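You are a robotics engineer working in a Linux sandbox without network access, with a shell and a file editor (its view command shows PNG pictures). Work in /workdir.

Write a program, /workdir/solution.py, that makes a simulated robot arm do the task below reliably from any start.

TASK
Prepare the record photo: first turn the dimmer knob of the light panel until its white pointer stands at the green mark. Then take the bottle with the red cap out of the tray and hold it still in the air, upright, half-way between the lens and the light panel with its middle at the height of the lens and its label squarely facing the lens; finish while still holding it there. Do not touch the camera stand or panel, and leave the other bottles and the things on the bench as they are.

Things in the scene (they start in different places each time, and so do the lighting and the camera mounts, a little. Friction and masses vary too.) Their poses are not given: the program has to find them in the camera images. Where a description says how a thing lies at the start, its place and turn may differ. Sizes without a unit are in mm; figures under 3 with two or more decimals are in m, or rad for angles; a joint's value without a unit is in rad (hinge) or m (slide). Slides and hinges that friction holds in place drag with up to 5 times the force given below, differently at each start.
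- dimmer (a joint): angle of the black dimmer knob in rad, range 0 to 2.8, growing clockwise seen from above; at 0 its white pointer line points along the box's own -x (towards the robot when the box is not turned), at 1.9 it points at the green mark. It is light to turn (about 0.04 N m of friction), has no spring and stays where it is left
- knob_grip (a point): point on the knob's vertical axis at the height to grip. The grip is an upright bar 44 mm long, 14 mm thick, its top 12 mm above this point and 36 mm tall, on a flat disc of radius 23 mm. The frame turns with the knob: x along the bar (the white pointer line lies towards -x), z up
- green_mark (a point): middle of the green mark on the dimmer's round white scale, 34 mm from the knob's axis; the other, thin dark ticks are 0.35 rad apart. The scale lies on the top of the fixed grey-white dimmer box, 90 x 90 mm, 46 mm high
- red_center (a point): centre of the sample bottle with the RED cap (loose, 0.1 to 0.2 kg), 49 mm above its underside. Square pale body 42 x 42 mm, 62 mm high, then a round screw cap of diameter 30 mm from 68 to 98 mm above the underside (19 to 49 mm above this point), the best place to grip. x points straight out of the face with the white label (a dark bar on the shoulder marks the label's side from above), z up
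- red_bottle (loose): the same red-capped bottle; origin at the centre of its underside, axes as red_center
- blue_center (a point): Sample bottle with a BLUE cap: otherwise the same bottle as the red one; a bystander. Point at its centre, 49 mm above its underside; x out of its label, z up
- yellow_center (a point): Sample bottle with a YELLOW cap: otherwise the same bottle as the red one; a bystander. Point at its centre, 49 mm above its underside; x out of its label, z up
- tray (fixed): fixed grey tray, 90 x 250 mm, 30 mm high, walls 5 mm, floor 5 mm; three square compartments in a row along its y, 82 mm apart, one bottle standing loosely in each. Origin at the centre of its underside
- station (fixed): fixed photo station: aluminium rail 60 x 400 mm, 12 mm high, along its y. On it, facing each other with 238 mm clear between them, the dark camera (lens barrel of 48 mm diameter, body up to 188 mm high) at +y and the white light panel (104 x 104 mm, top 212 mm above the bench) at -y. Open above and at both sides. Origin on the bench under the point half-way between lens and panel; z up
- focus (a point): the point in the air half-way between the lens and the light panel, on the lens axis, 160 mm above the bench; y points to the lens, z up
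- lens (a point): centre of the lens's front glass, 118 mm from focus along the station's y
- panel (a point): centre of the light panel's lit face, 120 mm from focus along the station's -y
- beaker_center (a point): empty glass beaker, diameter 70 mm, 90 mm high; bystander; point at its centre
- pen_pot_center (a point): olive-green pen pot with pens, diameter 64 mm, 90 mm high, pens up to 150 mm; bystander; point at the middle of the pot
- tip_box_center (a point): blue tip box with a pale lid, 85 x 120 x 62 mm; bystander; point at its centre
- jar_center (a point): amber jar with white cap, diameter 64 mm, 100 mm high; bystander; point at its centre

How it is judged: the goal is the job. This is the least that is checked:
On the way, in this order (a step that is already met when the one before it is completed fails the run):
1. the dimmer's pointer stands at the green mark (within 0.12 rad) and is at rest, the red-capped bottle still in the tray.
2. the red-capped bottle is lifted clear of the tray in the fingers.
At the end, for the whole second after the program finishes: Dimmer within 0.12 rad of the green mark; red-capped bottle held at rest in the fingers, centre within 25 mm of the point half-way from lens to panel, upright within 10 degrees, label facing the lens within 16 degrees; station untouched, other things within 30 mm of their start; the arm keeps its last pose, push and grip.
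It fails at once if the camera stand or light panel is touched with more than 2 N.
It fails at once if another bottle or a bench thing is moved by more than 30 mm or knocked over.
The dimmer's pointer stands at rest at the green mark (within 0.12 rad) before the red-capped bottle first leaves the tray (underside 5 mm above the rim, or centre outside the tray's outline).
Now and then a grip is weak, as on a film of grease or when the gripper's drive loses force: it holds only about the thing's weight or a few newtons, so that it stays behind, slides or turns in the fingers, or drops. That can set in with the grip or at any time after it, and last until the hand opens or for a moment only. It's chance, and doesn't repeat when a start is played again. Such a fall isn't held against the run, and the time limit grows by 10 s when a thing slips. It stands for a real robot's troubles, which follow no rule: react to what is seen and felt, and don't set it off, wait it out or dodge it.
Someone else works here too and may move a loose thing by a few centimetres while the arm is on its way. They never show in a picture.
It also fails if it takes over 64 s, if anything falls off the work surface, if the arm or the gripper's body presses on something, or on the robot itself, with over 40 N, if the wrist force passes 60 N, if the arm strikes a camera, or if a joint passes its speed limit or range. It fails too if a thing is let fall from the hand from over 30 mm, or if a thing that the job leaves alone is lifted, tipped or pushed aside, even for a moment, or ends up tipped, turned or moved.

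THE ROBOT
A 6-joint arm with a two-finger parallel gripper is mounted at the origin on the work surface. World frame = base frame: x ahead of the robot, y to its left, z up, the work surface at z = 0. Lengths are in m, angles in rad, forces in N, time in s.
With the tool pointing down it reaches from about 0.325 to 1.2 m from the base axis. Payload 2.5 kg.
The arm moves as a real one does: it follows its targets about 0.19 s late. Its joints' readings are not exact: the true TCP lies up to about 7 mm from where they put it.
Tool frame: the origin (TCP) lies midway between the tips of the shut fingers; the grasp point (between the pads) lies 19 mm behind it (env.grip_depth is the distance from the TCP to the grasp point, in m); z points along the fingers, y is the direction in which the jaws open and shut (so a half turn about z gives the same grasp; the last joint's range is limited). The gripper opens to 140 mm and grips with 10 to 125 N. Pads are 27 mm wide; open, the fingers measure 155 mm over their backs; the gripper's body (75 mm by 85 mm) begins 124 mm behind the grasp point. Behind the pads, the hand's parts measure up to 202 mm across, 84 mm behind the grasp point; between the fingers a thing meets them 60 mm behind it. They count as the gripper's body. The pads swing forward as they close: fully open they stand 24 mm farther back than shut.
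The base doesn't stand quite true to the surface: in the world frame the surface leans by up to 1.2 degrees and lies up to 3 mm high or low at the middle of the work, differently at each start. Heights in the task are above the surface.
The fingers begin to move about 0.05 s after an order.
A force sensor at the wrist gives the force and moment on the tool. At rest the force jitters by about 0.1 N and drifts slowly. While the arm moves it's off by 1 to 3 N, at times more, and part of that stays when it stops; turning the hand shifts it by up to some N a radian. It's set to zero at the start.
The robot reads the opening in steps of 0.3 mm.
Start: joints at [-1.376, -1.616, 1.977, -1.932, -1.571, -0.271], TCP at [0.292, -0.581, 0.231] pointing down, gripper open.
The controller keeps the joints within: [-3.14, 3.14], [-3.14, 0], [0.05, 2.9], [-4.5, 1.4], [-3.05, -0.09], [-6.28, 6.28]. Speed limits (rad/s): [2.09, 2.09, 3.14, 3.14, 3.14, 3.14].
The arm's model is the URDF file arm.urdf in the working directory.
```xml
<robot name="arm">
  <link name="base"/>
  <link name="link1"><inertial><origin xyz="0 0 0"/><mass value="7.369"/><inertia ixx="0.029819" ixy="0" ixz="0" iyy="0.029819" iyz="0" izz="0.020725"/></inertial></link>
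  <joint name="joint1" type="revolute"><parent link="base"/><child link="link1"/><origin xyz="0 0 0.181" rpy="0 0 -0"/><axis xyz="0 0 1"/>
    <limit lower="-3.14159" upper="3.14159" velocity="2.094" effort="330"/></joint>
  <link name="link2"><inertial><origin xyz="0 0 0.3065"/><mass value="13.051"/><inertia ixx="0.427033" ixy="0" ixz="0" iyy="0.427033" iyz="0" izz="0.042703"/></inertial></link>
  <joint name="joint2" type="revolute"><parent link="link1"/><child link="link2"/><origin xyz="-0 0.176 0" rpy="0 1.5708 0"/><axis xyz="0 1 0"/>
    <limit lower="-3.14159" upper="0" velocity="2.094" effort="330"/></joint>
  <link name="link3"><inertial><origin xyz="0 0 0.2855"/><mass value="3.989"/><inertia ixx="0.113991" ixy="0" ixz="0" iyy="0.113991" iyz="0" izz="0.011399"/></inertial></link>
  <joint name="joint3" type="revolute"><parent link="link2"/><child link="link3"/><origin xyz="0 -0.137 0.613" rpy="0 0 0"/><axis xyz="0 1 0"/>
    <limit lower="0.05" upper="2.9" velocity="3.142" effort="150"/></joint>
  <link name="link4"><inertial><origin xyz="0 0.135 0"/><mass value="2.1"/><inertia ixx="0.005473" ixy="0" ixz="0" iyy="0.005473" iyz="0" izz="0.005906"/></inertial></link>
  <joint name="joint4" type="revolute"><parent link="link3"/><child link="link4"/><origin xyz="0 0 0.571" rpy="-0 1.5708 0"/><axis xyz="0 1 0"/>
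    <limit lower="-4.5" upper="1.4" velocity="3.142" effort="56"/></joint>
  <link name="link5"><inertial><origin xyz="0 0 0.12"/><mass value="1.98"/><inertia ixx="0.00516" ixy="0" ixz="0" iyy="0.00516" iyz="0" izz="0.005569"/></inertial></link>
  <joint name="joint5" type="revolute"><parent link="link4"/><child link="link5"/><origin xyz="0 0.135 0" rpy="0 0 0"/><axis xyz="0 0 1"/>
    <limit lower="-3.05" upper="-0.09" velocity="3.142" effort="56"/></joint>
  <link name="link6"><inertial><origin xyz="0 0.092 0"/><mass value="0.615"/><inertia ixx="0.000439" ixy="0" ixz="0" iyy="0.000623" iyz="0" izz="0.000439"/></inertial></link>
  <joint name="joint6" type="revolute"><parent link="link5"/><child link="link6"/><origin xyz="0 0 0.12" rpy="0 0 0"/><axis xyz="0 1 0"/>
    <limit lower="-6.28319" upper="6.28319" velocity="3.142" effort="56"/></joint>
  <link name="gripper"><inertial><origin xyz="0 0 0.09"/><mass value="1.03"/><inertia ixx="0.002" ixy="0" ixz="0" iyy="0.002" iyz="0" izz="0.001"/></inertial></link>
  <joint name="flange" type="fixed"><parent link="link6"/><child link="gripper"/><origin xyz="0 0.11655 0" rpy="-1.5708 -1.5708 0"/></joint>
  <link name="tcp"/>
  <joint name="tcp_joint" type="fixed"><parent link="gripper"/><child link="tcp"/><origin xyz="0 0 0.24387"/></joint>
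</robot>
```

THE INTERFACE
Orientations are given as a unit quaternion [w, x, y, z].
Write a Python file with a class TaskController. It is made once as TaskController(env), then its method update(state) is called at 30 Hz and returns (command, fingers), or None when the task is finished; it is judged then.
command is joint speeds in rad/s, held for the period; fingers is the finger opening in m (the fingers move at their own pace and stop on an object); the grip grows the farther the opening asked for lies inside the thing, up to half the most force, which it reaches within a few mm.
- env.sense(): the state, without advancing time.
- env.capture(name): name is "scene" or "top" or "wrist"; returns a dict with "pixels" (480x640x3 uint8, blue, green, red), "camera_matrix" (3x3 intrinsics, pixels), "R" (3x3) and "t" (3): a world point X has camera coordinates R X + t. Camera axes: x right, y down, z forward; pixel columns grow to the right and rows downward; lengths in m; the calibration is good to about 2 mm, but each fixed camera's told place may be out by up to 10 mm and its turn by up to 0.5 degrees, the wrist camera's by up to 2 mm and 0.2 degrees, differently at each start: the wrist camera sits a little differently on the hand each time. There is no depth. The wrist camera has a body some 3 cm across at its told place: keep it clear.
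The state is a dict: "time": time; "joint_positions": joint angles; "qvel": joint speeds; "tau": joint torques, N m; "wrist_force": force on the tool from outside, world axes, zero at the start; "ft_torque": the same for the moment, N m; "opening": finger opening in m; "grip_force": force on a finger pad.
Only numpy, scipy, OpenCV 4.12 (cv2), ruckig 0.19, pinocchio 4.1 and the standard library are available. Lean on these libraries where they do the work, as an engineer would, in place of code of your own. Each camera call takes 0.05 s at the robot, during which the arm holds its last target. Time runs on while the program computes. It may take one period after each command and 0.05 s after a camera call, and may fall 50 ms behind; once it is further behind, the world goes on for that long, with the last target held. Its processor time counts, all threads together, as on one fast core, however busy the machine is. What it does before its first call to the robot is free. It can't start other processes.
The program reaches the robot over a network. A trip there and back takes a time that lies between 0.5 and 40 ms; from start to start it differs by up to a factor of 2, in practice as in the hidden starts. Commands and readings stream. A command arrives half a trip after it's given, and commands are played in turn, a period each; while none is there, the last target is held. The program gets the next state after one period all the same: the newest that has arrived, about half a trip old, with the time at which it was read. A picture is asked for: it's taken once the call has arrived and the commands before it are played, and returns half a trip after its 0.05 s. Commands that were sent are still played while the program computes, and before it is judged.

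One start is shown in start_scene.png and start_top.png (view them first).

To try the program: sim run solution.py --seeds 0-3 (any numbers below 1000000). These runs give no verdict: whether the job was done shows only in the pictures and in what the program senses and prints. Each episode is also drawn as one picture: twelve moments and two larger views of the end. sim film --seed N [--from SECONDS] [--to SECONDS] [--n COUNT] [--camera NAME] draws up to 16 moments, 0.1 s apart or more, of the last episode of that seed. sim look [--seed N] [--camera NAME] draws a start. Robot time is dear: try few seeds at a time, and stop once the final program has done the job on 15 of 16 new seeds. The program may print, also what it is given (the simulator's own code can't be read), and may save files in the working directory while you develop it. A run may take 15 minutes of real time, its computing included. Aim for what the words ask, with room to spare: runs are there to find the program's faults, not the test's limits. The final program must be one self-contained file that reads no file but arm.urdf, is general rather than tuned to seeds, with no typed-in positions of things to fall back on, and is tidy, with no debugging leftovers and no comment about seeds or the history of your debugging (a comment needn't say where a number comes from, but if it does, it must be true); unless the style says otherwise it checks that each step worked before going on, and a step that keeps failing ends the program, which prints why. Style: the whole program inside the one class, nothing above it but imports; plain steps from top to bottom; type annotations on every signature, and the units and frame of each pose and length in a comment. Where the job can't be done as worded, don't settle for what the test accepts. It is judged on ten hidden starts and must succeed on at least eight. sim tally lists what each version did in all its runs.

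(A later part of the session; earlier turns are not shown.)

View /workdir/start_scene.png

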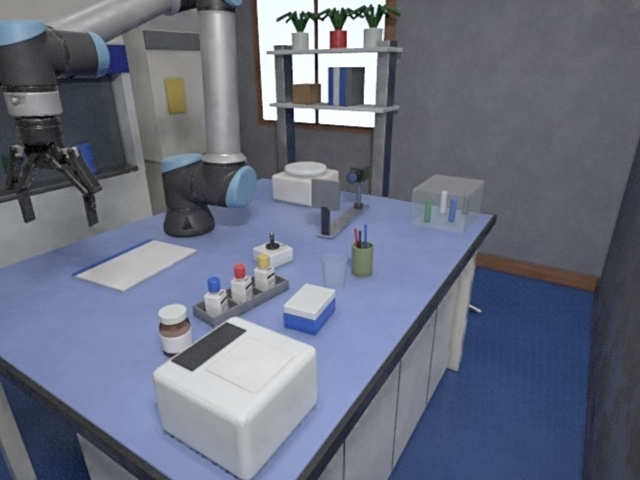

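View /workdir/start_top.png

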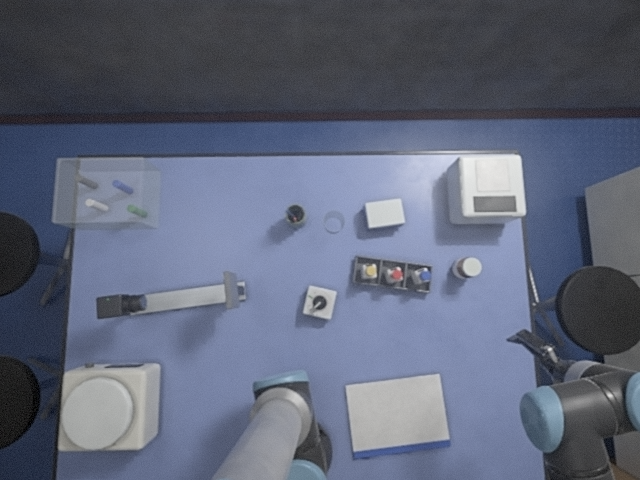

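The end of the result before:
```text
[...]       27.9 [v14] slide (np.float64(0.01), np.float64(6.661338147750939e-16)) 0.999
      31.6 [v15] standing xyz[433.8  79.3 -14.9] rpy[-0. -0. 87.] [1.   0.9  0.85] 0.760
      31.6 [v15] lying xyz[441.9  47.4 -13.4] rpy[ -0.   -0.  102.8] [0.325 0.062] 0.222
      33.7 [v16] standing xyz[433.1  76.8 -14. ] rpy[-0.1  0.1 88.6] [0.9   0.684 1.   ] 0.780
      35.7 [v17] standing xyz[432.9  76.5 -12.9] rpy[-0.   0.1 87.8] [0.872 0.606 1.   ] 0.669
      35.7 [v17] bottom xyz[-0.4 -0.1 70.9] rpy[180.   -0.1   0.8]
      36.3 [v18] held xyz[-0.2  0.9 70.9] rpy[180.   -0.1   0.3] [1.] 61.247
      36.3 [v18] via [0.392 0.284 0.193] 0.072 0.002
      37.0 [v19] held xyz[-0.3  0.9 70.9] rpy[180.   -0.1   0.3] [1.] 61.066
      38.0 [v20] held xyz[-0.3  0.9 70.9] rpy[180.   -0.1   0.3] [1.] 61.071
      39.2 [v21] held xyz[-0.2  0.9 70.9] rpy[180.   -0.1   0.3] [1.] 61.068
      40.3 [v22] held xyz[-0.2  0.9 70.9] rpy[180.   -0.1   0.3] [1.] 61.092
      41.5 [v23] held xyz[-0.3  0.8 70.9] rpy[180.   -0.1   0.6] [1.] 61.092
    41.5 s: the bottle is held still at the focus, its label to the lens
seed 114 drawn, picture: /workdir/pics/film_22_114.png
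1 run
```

```bash
cd /workdir; cat > chk.py <<'E'
import sys
exec(open('off.py').read())
T.log=lambda *a:None
L=[]
for f in sys.argv[1:]:
    r=pickle.load(open(f,'rb'))['views']; top=V(r[0]); sc=V(r[1]); end=V(r[-2])
    st=T.spot_station(top); st,_=T.fit([top],T.station_shape,st,.001,.001)
    # station as the scene camera itself sees it: shift across the line of sight until panel and camera match
    sh=[T.station_shape[0],T.block((-.03,.03),(.175,.24),(.132,.188),T.DARK)]
    R=r[1]['R']; pts=lambda P,X:np.array([P.act(np.array(x)) for x in X])
    panel=[(-.052,-.136,.212),(.052,-.136,.212),(.052,-.136,.108),(-.052,-.136,.108)]
    lens=[(.024*np.cos(a),.118,.16+.024*np.sin(a)) for a in np.linspace(0,6.28,16)]
    body=[(.021,-.021,.111),(.021,.021,.111),(.021,.021,.173),(.021,-.021,.173),(-.021,-.021,.173),(-.021,-.021,.111)]
    cap=[(.015*np.cos(a),.015*np.sin(a),.209) for a in np.linspace(0,6.28,16)]
    c=T.project(end,st.act(np.array([0,0,.16]))); S=6; M=np.c_[np.eye(2)*S,np.array([320,240])-c*S]
    im=cv2.warpAffine(r[-2]['pixels'],M,(640,480),flags=cv2.INTER_CUBIC)
    for X in(panel,lens,body,cap): cv2.polylines(im,[((T.project(end,pts(st,X))-c)*S+[320,240]).astype(np.int32)],True,(0,255,255),1)
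    L.append(im)
grid(L,3)
E
python chk.py d/run_1799217525259621.pkl d/run_1799217525004735.pkl d/run_1799217620101077.pkl
```

View /workdir/m0.png

View /workdir/pics/film_21_111.png

```bash
cd /workdir; cat solution.py | sed -n 1,400p
```

```text
d/run_1799217706105354.pkl
```

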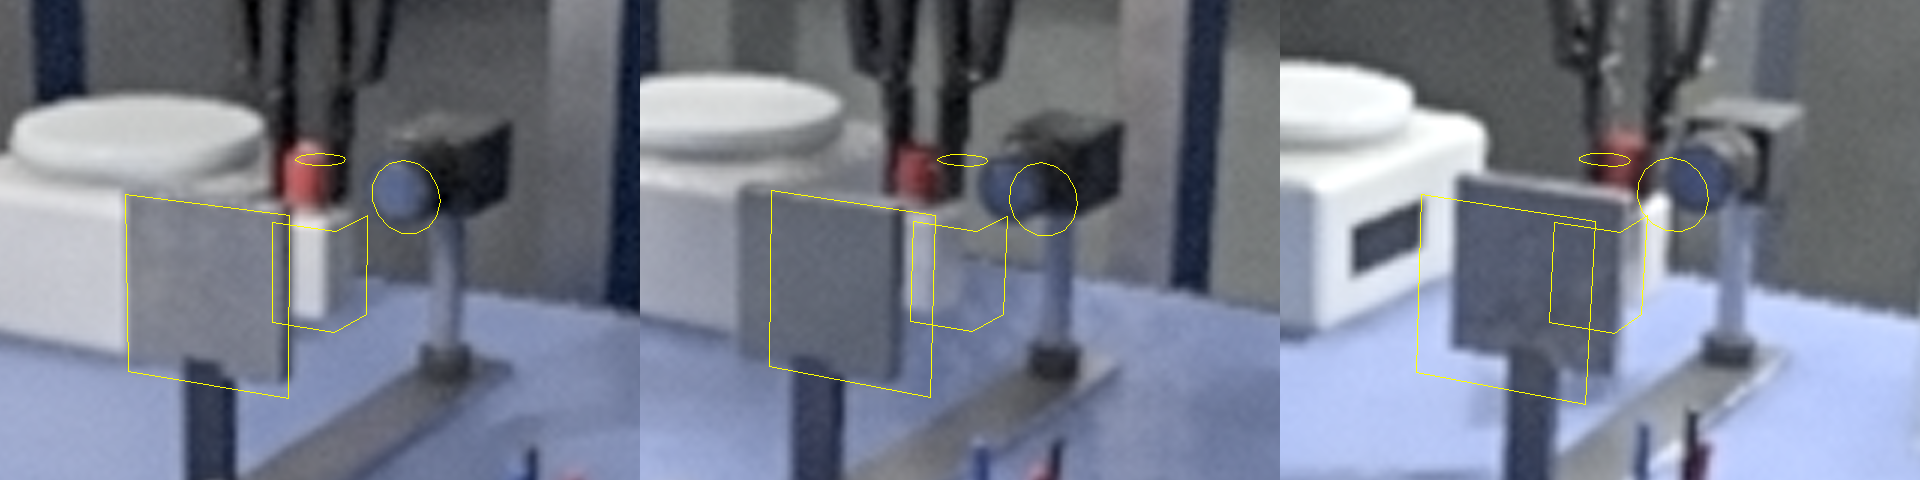

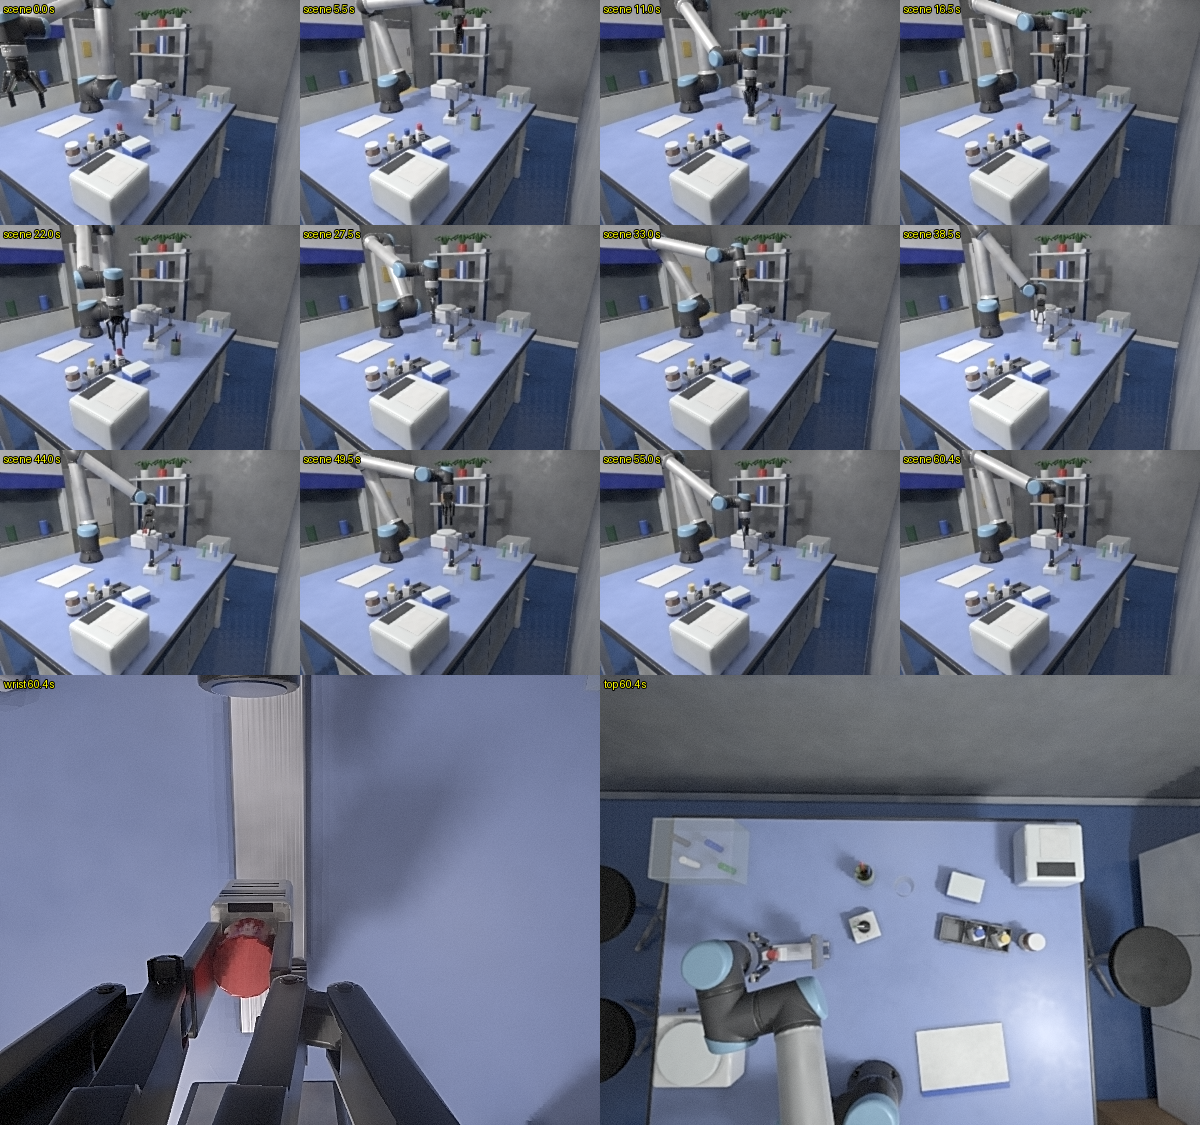

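```text
from typing import Any, Callable, Generator

import cv2
import numpy as np
import pinocchio as pin
import ruckig
from scipy.optimize import least_squares
from scipy.spatial import KDTree


class TaskController:
    """Sets the dimmer, then holds the red-capped bottle between lens and light panel.

    Units are m, rad, N and s. A pose is a pin.SE3 in the world frame unless its comment names
    another frame. The steps are generators that yield one (joint speeds, opening) per period.
    """

    Steps = Generator[tuple[np.ndarray, float], None, Any]
    View = dict[str, Any]  # a picture with its calibration, see capture()
    Part = dict[str, Any]  # an upright prism of one colour, see prism()

    PERIOD = 1 / 30  # s
    TRIES = 4
    DOWN = np.diag([1.0, -1.0, -1.0])  # tool pointing down, its x along the world's x
    ALL_ROUND = np.arange(0, 2 * np.pi, 0.05)  # rad
    WORK_AREA = (0.27, 0.90, -0.56, 0.68)  # m, world: x and y bounds of the search from above
    MIN_REACH = 0.34  # m from the base axis
    MAX_REACH = 0.78  # m from the base axis: the bottle is kept well inside the bench's edges
    TRAVEL_Z = 0.26  # m, world: TCP height at which the empty hand clears everything
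    ROOM = 0.02  # m, clearance wanted between the hand and a tall thing

    MARK_ANGLE = 1.9  # rad, the dimmer's angle at the green mark
    KNOB_TOP = 0.088  # m above the dimmer box's underside
    CAP_TOP = 0.098  # m above the bottle's underside
    CAP_GRIP = 0.072  # m above the bottle's underside: TCP height when the cap is gripped
    BOTTLE_MIDDLE = 0.049  # m above the bottle's underside
    FOCUS_Z = 0.160  # m above the station's origin
    CAP_OPEN = 0.046  # m, opening that passes over the cap and between its neighbours
    CAP_SHUT = 0.020  # m, opening asked for to grip the cap firmly

    # Weights on (blue, green, red) under which a part is brighter than what surrounds it.
    RED = (-0.5, -0.5, 1.0)
    GREEN = (-0.5, 1.0, -0.5)
    WHITE = (0.0, 0.5, 0.5)
    DARK = (-0.4, -0.3, -0.3)
    PALE = (-0.5, 1.0, 0.5)
    GREY = (-1.0, 0.0, 1.0)

    def __init__(self, env: Any) -> None:
        self.env = env
        self.arm = pin.buildModelFromUrdf("arm.urdf")
        self.arm_data = self.arm.createData()
        self.tcp = self.arm.getFrameId("tcp")
        cv2.setNumThreads(1)

        # Shapes in m, each in its own thing's frame, the origin on its underside. Sizes that
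        # the task does not give were measured in pictures.
        self.box_shape = [  # box, the knob's disc, green mark
            self.block((-0.045, 0.045), (-0.045, 0.045), (0.0, 0.046), self.GREY),
            self.cylinder(0.023, (0.047, 0.052), self.DARK),
            self.block((0.028, 0.040), (-0.0025, 0.0025), (0.047, 0.047), self.GREEN,
                       yaw=np.pi - self.MARK_ANGLE),
        ]
        self.pointer_shape = [
            self.block((-0.022, 0.002), (-0.0015, 0.0015), (self.KNOB_TOP,) * 2, self.WHITE,
                       sides="SEN"),
        ]
        self.bar_shape = [  # the dark bar on the bottle's shoulder
            self.block((0.0152, 0.0197), (-0.011, 0.011), (0.0625, 0.0625), self.DARK),
        ]
        self.bottle_shape = [  # cap, body, bar
            self.cylinder(0.0148, (self.CAP_TOP,) * 2, self.RED),
            self.block((-0.0207, 0.0207), (-0.0207, 0.0207), (0.002, 0.060), self.PALE),
            *self.bar_shape,
        ]
        self.lying_shape = [  # cap and body; origin under the bottle's middle, x to the cap
            self.block((0.019, 0.049), (-0.015, 0.015), (0.021, 0.021), self.RED),
            self.block((-0.049, 0.013), (-0.0207, 0.0207), (0.002, 0.040), self.PALE, sides="SNW"),
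        ]
        self.station_shape = [  # rail between lens and panel, camera body, lens barrel, panel
            self.block((-0.030, 0.030), (-0.120, 0.140), (0.0, 0.012), self.GREY, sides="EW"),
            self.block((-0.030, 0.030), (0.175, 0.240), (0.132, 0.188), self.DARK, sides="ENW"),
            self.block((-0.024, 0.024), (0.118, 0.165), (0.160, 0.160), self.DARK, sides="SEW"),
            self.block((-0.052, 0.052), (-0.136, -0.121), (0.108, 0.212), self.GREY),
        ]

        self.state: dict[str, Any] = {}
        self.joints = np.zeros(6)  # rad, the joint target sent so far
        self.opening = 0.14  # m, the finger opening asked for
        self.home = pin.SE3.Identity()  # world: the first tool pose, out of the top camera's way
        self.mount = pin.SE3.Identity()  # tool frame: the wrist camera's pose
        self.station = pin.SE3.Identity()  # world
        self.dimmer = np.zeros(3)  # m, world
        self.pen_pot = np.zeros(3)  # m, world
        self.clutter = KDTree(np.zeros((1, 2)))  # m, world xy: outlines of the low things
        self.steps = self.job()

    def update(self, state: dict[str, Any]) -> tuple[np.ndarray, float] | None:
        self.state = state
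        try:
            return next(self.steps, None)
        except RuntimeError as reason:
            print(f"Stopped at {state['time']:.1f} s: {reason}")
            return None

    # ---------------------------------------------------------------- the job

    def job(self) -> Steps:
        self.joints = np.array(self.state["joint_positions"])
        self.home = self.hand()
        shot = self.env.capture("wrist")
        self.mount = self.home.actInv(pin.SE3(shot["R"], shot["t"]).inverse())

        # 1. Find everything roughly in the fixed cameras.
        top, scene = self.capture("top"), self.capture("scene")
        station = self.spot_station(top)  # world
        self.dimmer = self.spot_dimmer(top, self.WORK_AREA)
        self.pen_pot = self.spot_pen_pot(top, scene)
        clutter = self.spot_clutter(top, station)  # m, world xy
        cap = self.spot_cap(top, self.WORK_AREA, self.CAP_TOP)  # m, world
        if cap is None:
            raise RuntimeError("no red cap shows in the top camera")

        # 2. Measure the station: it is both the goal and the thing to keep clear of.
        yield from self.measure_station(station)
        drift = self.station.translation - station.translation  # m, world: top camera's error
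        self.pen_pot += drift
        self.clutter = KDTree(clutter + drift[:2])

        # 3. Turn the dimmer to the green mark.
        yield from self.set_dimmer()

        # 4. Fetch the bottle and hold it at the focus; start over if it slips.
        for _ in range(self.TRIES + 1):
            bottle, lying = yield from self.find_bottle(cap)  # world
            if lying:
                yield from self.stand_bottle_up(bottle)
            else:
                held = yield from self.pick_bottle(bottle)  # tool frame
                if held is not None and (yield from self.present_bottle(held)):
                    self.report("the bottle is held still at the focus, its label to the lens")
                    return
            cap = self.hand().translation
            fell_on_knob = self.hand_empty() and np.linalg.norm((cap - self.dimmer)[:2]) < 0.08
            yield from self.let_go()
            if fell_on_knob:
                yield from self.set_dimmer()
        raise RuntimeError("the bottle could not be held at the focus")

    def report(self, news: str) -> None:
        print(f"{self.state['time']:.1f} s: {news}")

    def log(self, *a: Any) -> None:
        pass

    # ---------------------------------------------------------------- station and dimmer

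    def measure_station(self, rough: pin.SE3) -> Steps:
        """Fix the station's pose from two wrist pictures; rough is its pose seen from above."""
        self.opening = self.CAP_OPEN
        yield from self.rise()
        views = []
        for eye in ([0.0, 0.08, 0.65], [0.06, -0.01, 0.65]):  # m, station frame
            views.append((yield from self.look_from(rough.act(np.array(eye)), self.yaw_of(rough))))
        guess, _ = self.scan(views[0], self.station_shape, rough, 0.045, 0.005,
                             np.linspace(-0.045, 0.045, 7), 5)
        self.station, support = self.fit(views, self.station_shape, guess, 0.02, 0.01)
        self.log("station", self.station, support)
        if np.mean(support) < 0.35:
            raise RuntimeError("the photo station does not show clearly in the wrist pictures")

    def set_dimmer(self) -> Steps:
        """Turn the knob until a picture shows its pointer at the green mark."""
        yaw = self.yaw_of(self.hand())
        aside = yield from self.look_from(np.r_[self.dimmer[:2] + [0.0, 0.08], 0.50], yaw)
        centre = self.spot_dimmer(aside, self.around(self.dimmer, 0.05))  # m, world
        self.dimmer = centre
        eye = np.r_[centre[:2], 0.485]  # m, world
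        views = [aside, (yield from self.look_from(eye, yaw))]
        box = self.upright(np.r_[centre[:2], 0.0], 0.0)  # world
        for tries_left in range(self.TRIES, -1, -1):
            box, _ = self.scan(views[-1], self.box_shape, box, 0.006, 0.002, self.ALL_ROUND, 2)
            box, support = self.fit(views, self.box_shape, box, 0.01, 0.005)
            self.log("box", box, support)
            knob, _ = self.scan(views[-1], self.pointer_shape, box, 0.001, 0.001,
                                self.ALL_ROUND, 2)  # world
            knob, pointer_support = self.fit(views[-1:], self.pointer_shape, knob, 0.0003, 0.001)
            self.log("knob", knob, pointer_support)
            if np.mean(support) < 0.4 or pointer_support[0] < 0.5:
                raise RuntimeError("the dimmer does not show clearly in the wrist picture")
            # The dimmer's angle grows clockwise, and is 0 when knob and box are turned alike.
            excess = self.wrap(self.yaw_of(box) - self.yaw_of(knob) - self.MARK_ANGLE)
            self.report(f"the dimmer's pointer is {excess:+.3f} rad from the green mark")
            if abs(excess) < 0.04:
                return
            if tries_left:
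                yield from self.turn_knob(box, self.yaw_of(knob), excess)
                views = [(yield from self.look_from(eye, self.yaw_of(self.hand())))]
        raise RuntimeError("the dimmer knob will not turn to the green mark")

    def turn_knob(self, box: pin.SE3, bar_yaw: float, turn: float) -> Steps:
        """Grip the bar, which lies along bar_yaw, and turn it anticlockwise by turn (rad)."""
        tip = box.act(np.array([0.0, 0.0, self.KNOB_TOP - 0.018]))  # m, world
        grips = []
        for lean in (0.0, 0.2, -0.2, 0.35, -0.35):
            for offset, width in ((0.0, 0.014), (np.pi / 2, 0.044)):  # across or along the bar
                yaw = self.nearest_yaw(bar_yaw + offset + turn / 2, np.pi) - turn / 2
                room = min(self.hand_room(self.tool(tip, yaw + a, lean), width + 0.018)
                           for a in np.linspace(0, turn, 9))
                grips.append((room, yaw, lean, width))
        room, yaw, lean, width = max(grips, key=lambda grip: grip[0])
        self.log("grip", room, yaw, lean, width, np.array(grips)[:, 0])
        if room < 0.003:
            raise RuntimeError("there is no room for the hand at the dimmer knob")

        self.opening = width + 0.018
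        yield from self.move(self.aloft(self.tool(tip, yaw, lean)))
        yield from self.wait(0.15)
        yield from self.move(self.tool(tip + [0, 0, 0.03], yaw, lean), 0.3)
        if (yield from self.feel_to(self.tool(tip, yaw, lean), 0.05)):
            # The knob is fixed, so the hand gives way sideways while it shuts and turns.
            rest_force = np.array(self.state["wrist_force"])  # N, world
            self.opening = width + 0.007
            yield from self.wait(0.1)
            for opening in np.linspace(width + 0.007, width - 0.003, 21):
                self.opening = opening
                yield self.command(self.give_way(self.hand(), rest_force))
            start = self.hand().rotation
            for share in np.r_[self.profile(abs(turn) / 0.8, 2.5), np.ones(12)]:
                pose = pin.SE3(pin.rpy.rpyToMatrix(0.0, 0.0, turn * share) @ start,
                               self.hand().translation)
                yield self.command(self.give_way(pose, rest_force))
            self.opening = width + 0.018
            yield from self.wait(0.25)
        yield from self.rise()

    # ---------------------------------------------------------------- the bottle

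    def find_bottle(self, near: np.ndarray) -> Steps:
        """Look straight down on the bottle, last known near this place (m, world). Returns its
        pose and whether it lies on its side; if so the pose is that of lying_shape."""
        self.opening = self.CAP_OPEN
        for _ in range(self.TRIES):
            yaw = self.yaw_of(self.hand())
            if np.linalg.norm(near[:2]) < self.MIN_REACH + 0.08:
                yaw = np.arctan2(-near[1], -near[0])  # puts the hand on the camera's far side
            view = yield from self.look_from(np.r_[near[:2], 0.485], yaw)
            cap = self.spot_cap(view, self.around(near, 0.15), 0.06)  # m, world
            if cap is None:
                yield from self.move(self.aloft(self.home))
                yield from self.wait(0.3)
                cap = self.spot_cap(self.capture("top"), self.WORK_AREA, 0.06)
                if cap is None:
                    raise RuntimeError("the red-capped bottle is nowhere to be seen")
            elif np.linalg.norm((cap - near)[:2]) < 0.02:
                standing, standing_score = self.see_standing(view, cap, self.station.translation[2])
                lying, lying_score = self.see_lying(view, cap)
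                if max(standing_score, lying_score) > 0.3:
                    return (lying, True) if lying_score > standing_score else (standing, False)
            near = cap
        raise RuntimeError("the red-capped bottle neither stands nor lies flat")

    def see_standing(self, view: View, near: np.ndarray, floor: float) -> tuple[pin.SE3, float]:
        """Pose and score of a bottle that stands near a place, on about floor (m, world)."""
        cap = self.spot_cap(view, self.around(near, 0.06), floor + self.CAP_TOP)  # m, world
        if cap is None:
            return pin.SE3.Identity(), 0.0
        guess, _ = self.scan(view, self.bottle_shape, self.upright(np.r_[cap[:2], floor], 0.0),
                             0.0045, 0.0015, self.ALL_ROUND, 2)
        bottle, support = self.fit([view], self.bottle_shape, guess, 0.008, 0.005)
        score = self.contrast(view, self.bottle_shape, [bottle], 2)[0]
        self.log("standing", bottle, support, score)
        return bottle, score

    def see_lying(self, view: View, cap: np.ndarray) -> tuple[pin.SE3, float]:
        """Pose and score of a bottle that lies with its cap at cap (m, world)."""
        floor = np.r_[cap[:2], self.station.translation[2]]  # m, world
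        poses = [self.upright(floor, yaw) * self.upright([-0.034, 0, 0], 0.0)
                 for yaw in self.ALL_ROUND]
        guess = poses[self.contrast(view, self.lying_shape, poses, 5).argmax()]
        guess, _ = self.scan(view, self.lying_shape, guess, 0.008, 0.002,
                             np.linspace(-0.2, 0.2, 9), 2)
        bottle, support = self.fit([view], self.lying_shape, guess, 0.005, 0.02)
        score = self.contrast(view, self.lying_shape, [bottle], 2)[0]
        self.log("lying", bottle, support, score)
        return bottle, score

    def cap_grip(self, bottle: pin.SE3, above: float) -> pin.SE3:
        """Tool pose this far (m) above the grip on the cap of the bottle at its pose. The wrist
        camera faces the label as far as the tall things allow, so as to see the dark bar."""
        tip = bottle.act(np.array([0.0, 0.0, self.CAP_GRIP]))  # m, world
        yaw = max(self.yaw_of(bottle) + np.array([0, 0.3, -0.3, 0.6, -0.6, 0.9, -0.9]),
                  key=lambda a: self.hand_room(self.tool(tip, a), self.CAP_OPEN))
        room = self.hand_room(self.tool(tip, yaw), self.CAP_OPEN)
        self.log("cap room", room, yaw - self.yaw_of(bottle))
        if room < 0.003:
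            raise RuntimeError("there is no room for the hand at the bottle")
        return self.tool(tip + [0.0, 0.0, above], yaw)

    def pick_bottle(self, bottle: pin.SE3) -> Steps:
        """Grip the bottle at this pose by its cap. Returns its pose in the tool frame, or None
        if it is not in the fingers."""
        yield from self.move(self.aloft(self.cap_grip(bottle, 0.0)))
        yield from self.move(self.cap_grip(bottle, 0.05), 0.3)
        view = yield from self.look()  # someone may have moved it meanwhile
        bottle, score = self.see_standing(view, bottle.translation, bottle.translation[2])
        if score < 0.3:
            return None
        yield from self.move(self.cap_grip(bottle, 0.035), 0.1)
        if not (yield from self.feel_to(self.cap_grip(bottle, 0.0), 0.05)):
            return None
        bottle, score = self.see_standing(self.capture("wrist"), bottle.translation,
                                          bottle.translation[2])
        held = self.hand().actInv(bottle)  # tool frame
        self.log("bottom", held)
        if score < 0.2 or np.abs(held.translation[:2]).max() > 0.006:
            return None
        self.opening = 0.034
        yield from self.wait(0.1)
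        self.opening = self.CAP_SHUT
        yield from self.wait(0.35)
        return None if self.hand_empty() else self.see_held(held)

    def see_held(self, expected: pin.SE3) -> pin.SE3 | None:
        """The bottle's pose in the tool frame by its dark bar, or None if the bar is not near
        where the pose expected (tool frame) puts it."""
        view = self.capture("wrist")
        bottle, support = self.fit([view], self.bar_shape, view["hand"] * expected, 1e-5, 1e-4)
        self.log("held", view["hand"].actInv(bottle), support, self.state["grip_force"])
        return view["hand"].actInv(bottle) if support[0] > 0.5 else None

    def hand_empty(self) -> bool:
        return self.state["opening"] < self.opening + 0.002

    def grip_weak(self) -> bool:
        return self.state["grip_force"] < 45  # N; a sound grip gives about 60

    def grip_sound(self, held: pin.SE3) -> bool:
        """Whether the grip is firm and the bottle still at its pose held in the tool frame."""
        now = None if self.grip_weak() else self.see_held(held)  # tool frame
        if now is None:
            return False
        moved = held.actInv(now)  # bottle frame
        return bool(np.linalg.norm(moved.translation) < 0.002 and abs(self.yaw_of(moved)) < 0.07)

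    def present_bottle(self, held: pin.SE3) -> Steps:
        """Carry the bottle, at the pose held in the tool frame, to the focus and return True.
        If it slips on the way, put it down and return False."""
        focus = self.station.act(np.array([0.0, 0.0, self.FOCUS_Z]))  # m, world
        bottle = self.upright(focus - [0, 0, self.BOTTLE_MIDDLE],
                              self.yaw_of(self.station) + np.pi / 2)  # world: label to the lens
        goal = bottle * held.inverse()  # world
        goal = self.tool(goal.translation, self.yaw_of(goal))
        start = self.hand()  # world
        up, via, over = self.route(goal)  # world
        for pose, speed, pause in ((self.raised(start, 0.012), 0.05, 0.15), (up, 0.25, 0.0),
                                   (via, 0.3, 0.0), (over, 0.3, 0.0), (goal, 0.1, 0.5)):
            if (yield from self.move(pose, speed, self.grip_weak)):
                yield from self.wait(pause)
            if not self.grip_sound(held):
                yield from self.put_down(start, held)
                return False
        return True

    def put_down(self, start: pin.SE3, held: pin.SE3) -> Steps:
        """Lower the slipping bottle, gripped at the tool pose start and the pose held in the
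        tool frame, to just above its old place or, if that is far, the nearest bare spot."""
        self.report("the bottle slips: putting it down to grip it again")
        here, place, gap = self.hand(), start, 0.003  # world, world, m
        if np.linalg.norm((here.translation - start.translation)[:2]) > 0.05:
            spot = self.bare_spots(here.translation, 0.05)[0]  # m, world
            place, gap = self.tool(spot + [0, 0, self.CAP_GRIP], self.yaw_of(here)), 0.012
        legs = []  # tool poses, world
        if np.linalg.norm((here.translation - place.translation)[:2]) > 0.002:
            legs += self.route(place)[1:]
        if here.translation[2] > place.translation[2] + gap + 0.026:
            legs.append(self.raised(place, gap + 0.026))
        for pose in legs:
            if not (yield from self.move(pose, 0.3, self.hand_empty)):
                self.report("the bottle has dropped from the fingers")
                return
        # The bench is too hard to feel for, so a picture tells how far the bottle has slid.
        view = self.capture("wrist")
        slides = [(slide, turn) for slide in np.arange(0, 0.027, 0.002)
                  for turn in np.arange(-0.8, 0.81, 0.05)]  # m, rad
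        poses = [view["hand"] * held * self.upright([0, 0, -slide], turn) for slide, turn in slides]
        scores = self.contrast(view, self.bar_shape, poses, 2)
        slide = slides[scores.argmax()][0] if scores.max() > 0.5 else 0.014
        self.log("slide", slides[scores.argmax()], scores.max())
        if self.hand().translation[2] > place.translation[2] + gap + slide:
            yield from self.feel_to(self.raised(place, gap + slide), 0.04)

    def stand_bottle_up(self, lying: pin.SE3) -> Steps:
        """Grip the body of the bottle lying at this pose, the hand leaning over its cap, then
        tip the hand a quarter turn the other way and put the bottle on a bare spot."""
        self.report("the bottle lies on its side: standing it up")
        self.opening = 0.062
        tip = lying.act(np.array([-0.018, 0.0, 0.022]))  # m, world: 31 mm from the bottle's base
        if abs(self.station.actInv(tip)[0]) < 0.08:
            tip[2] += 0.010  # keeps the pads off the rail
```

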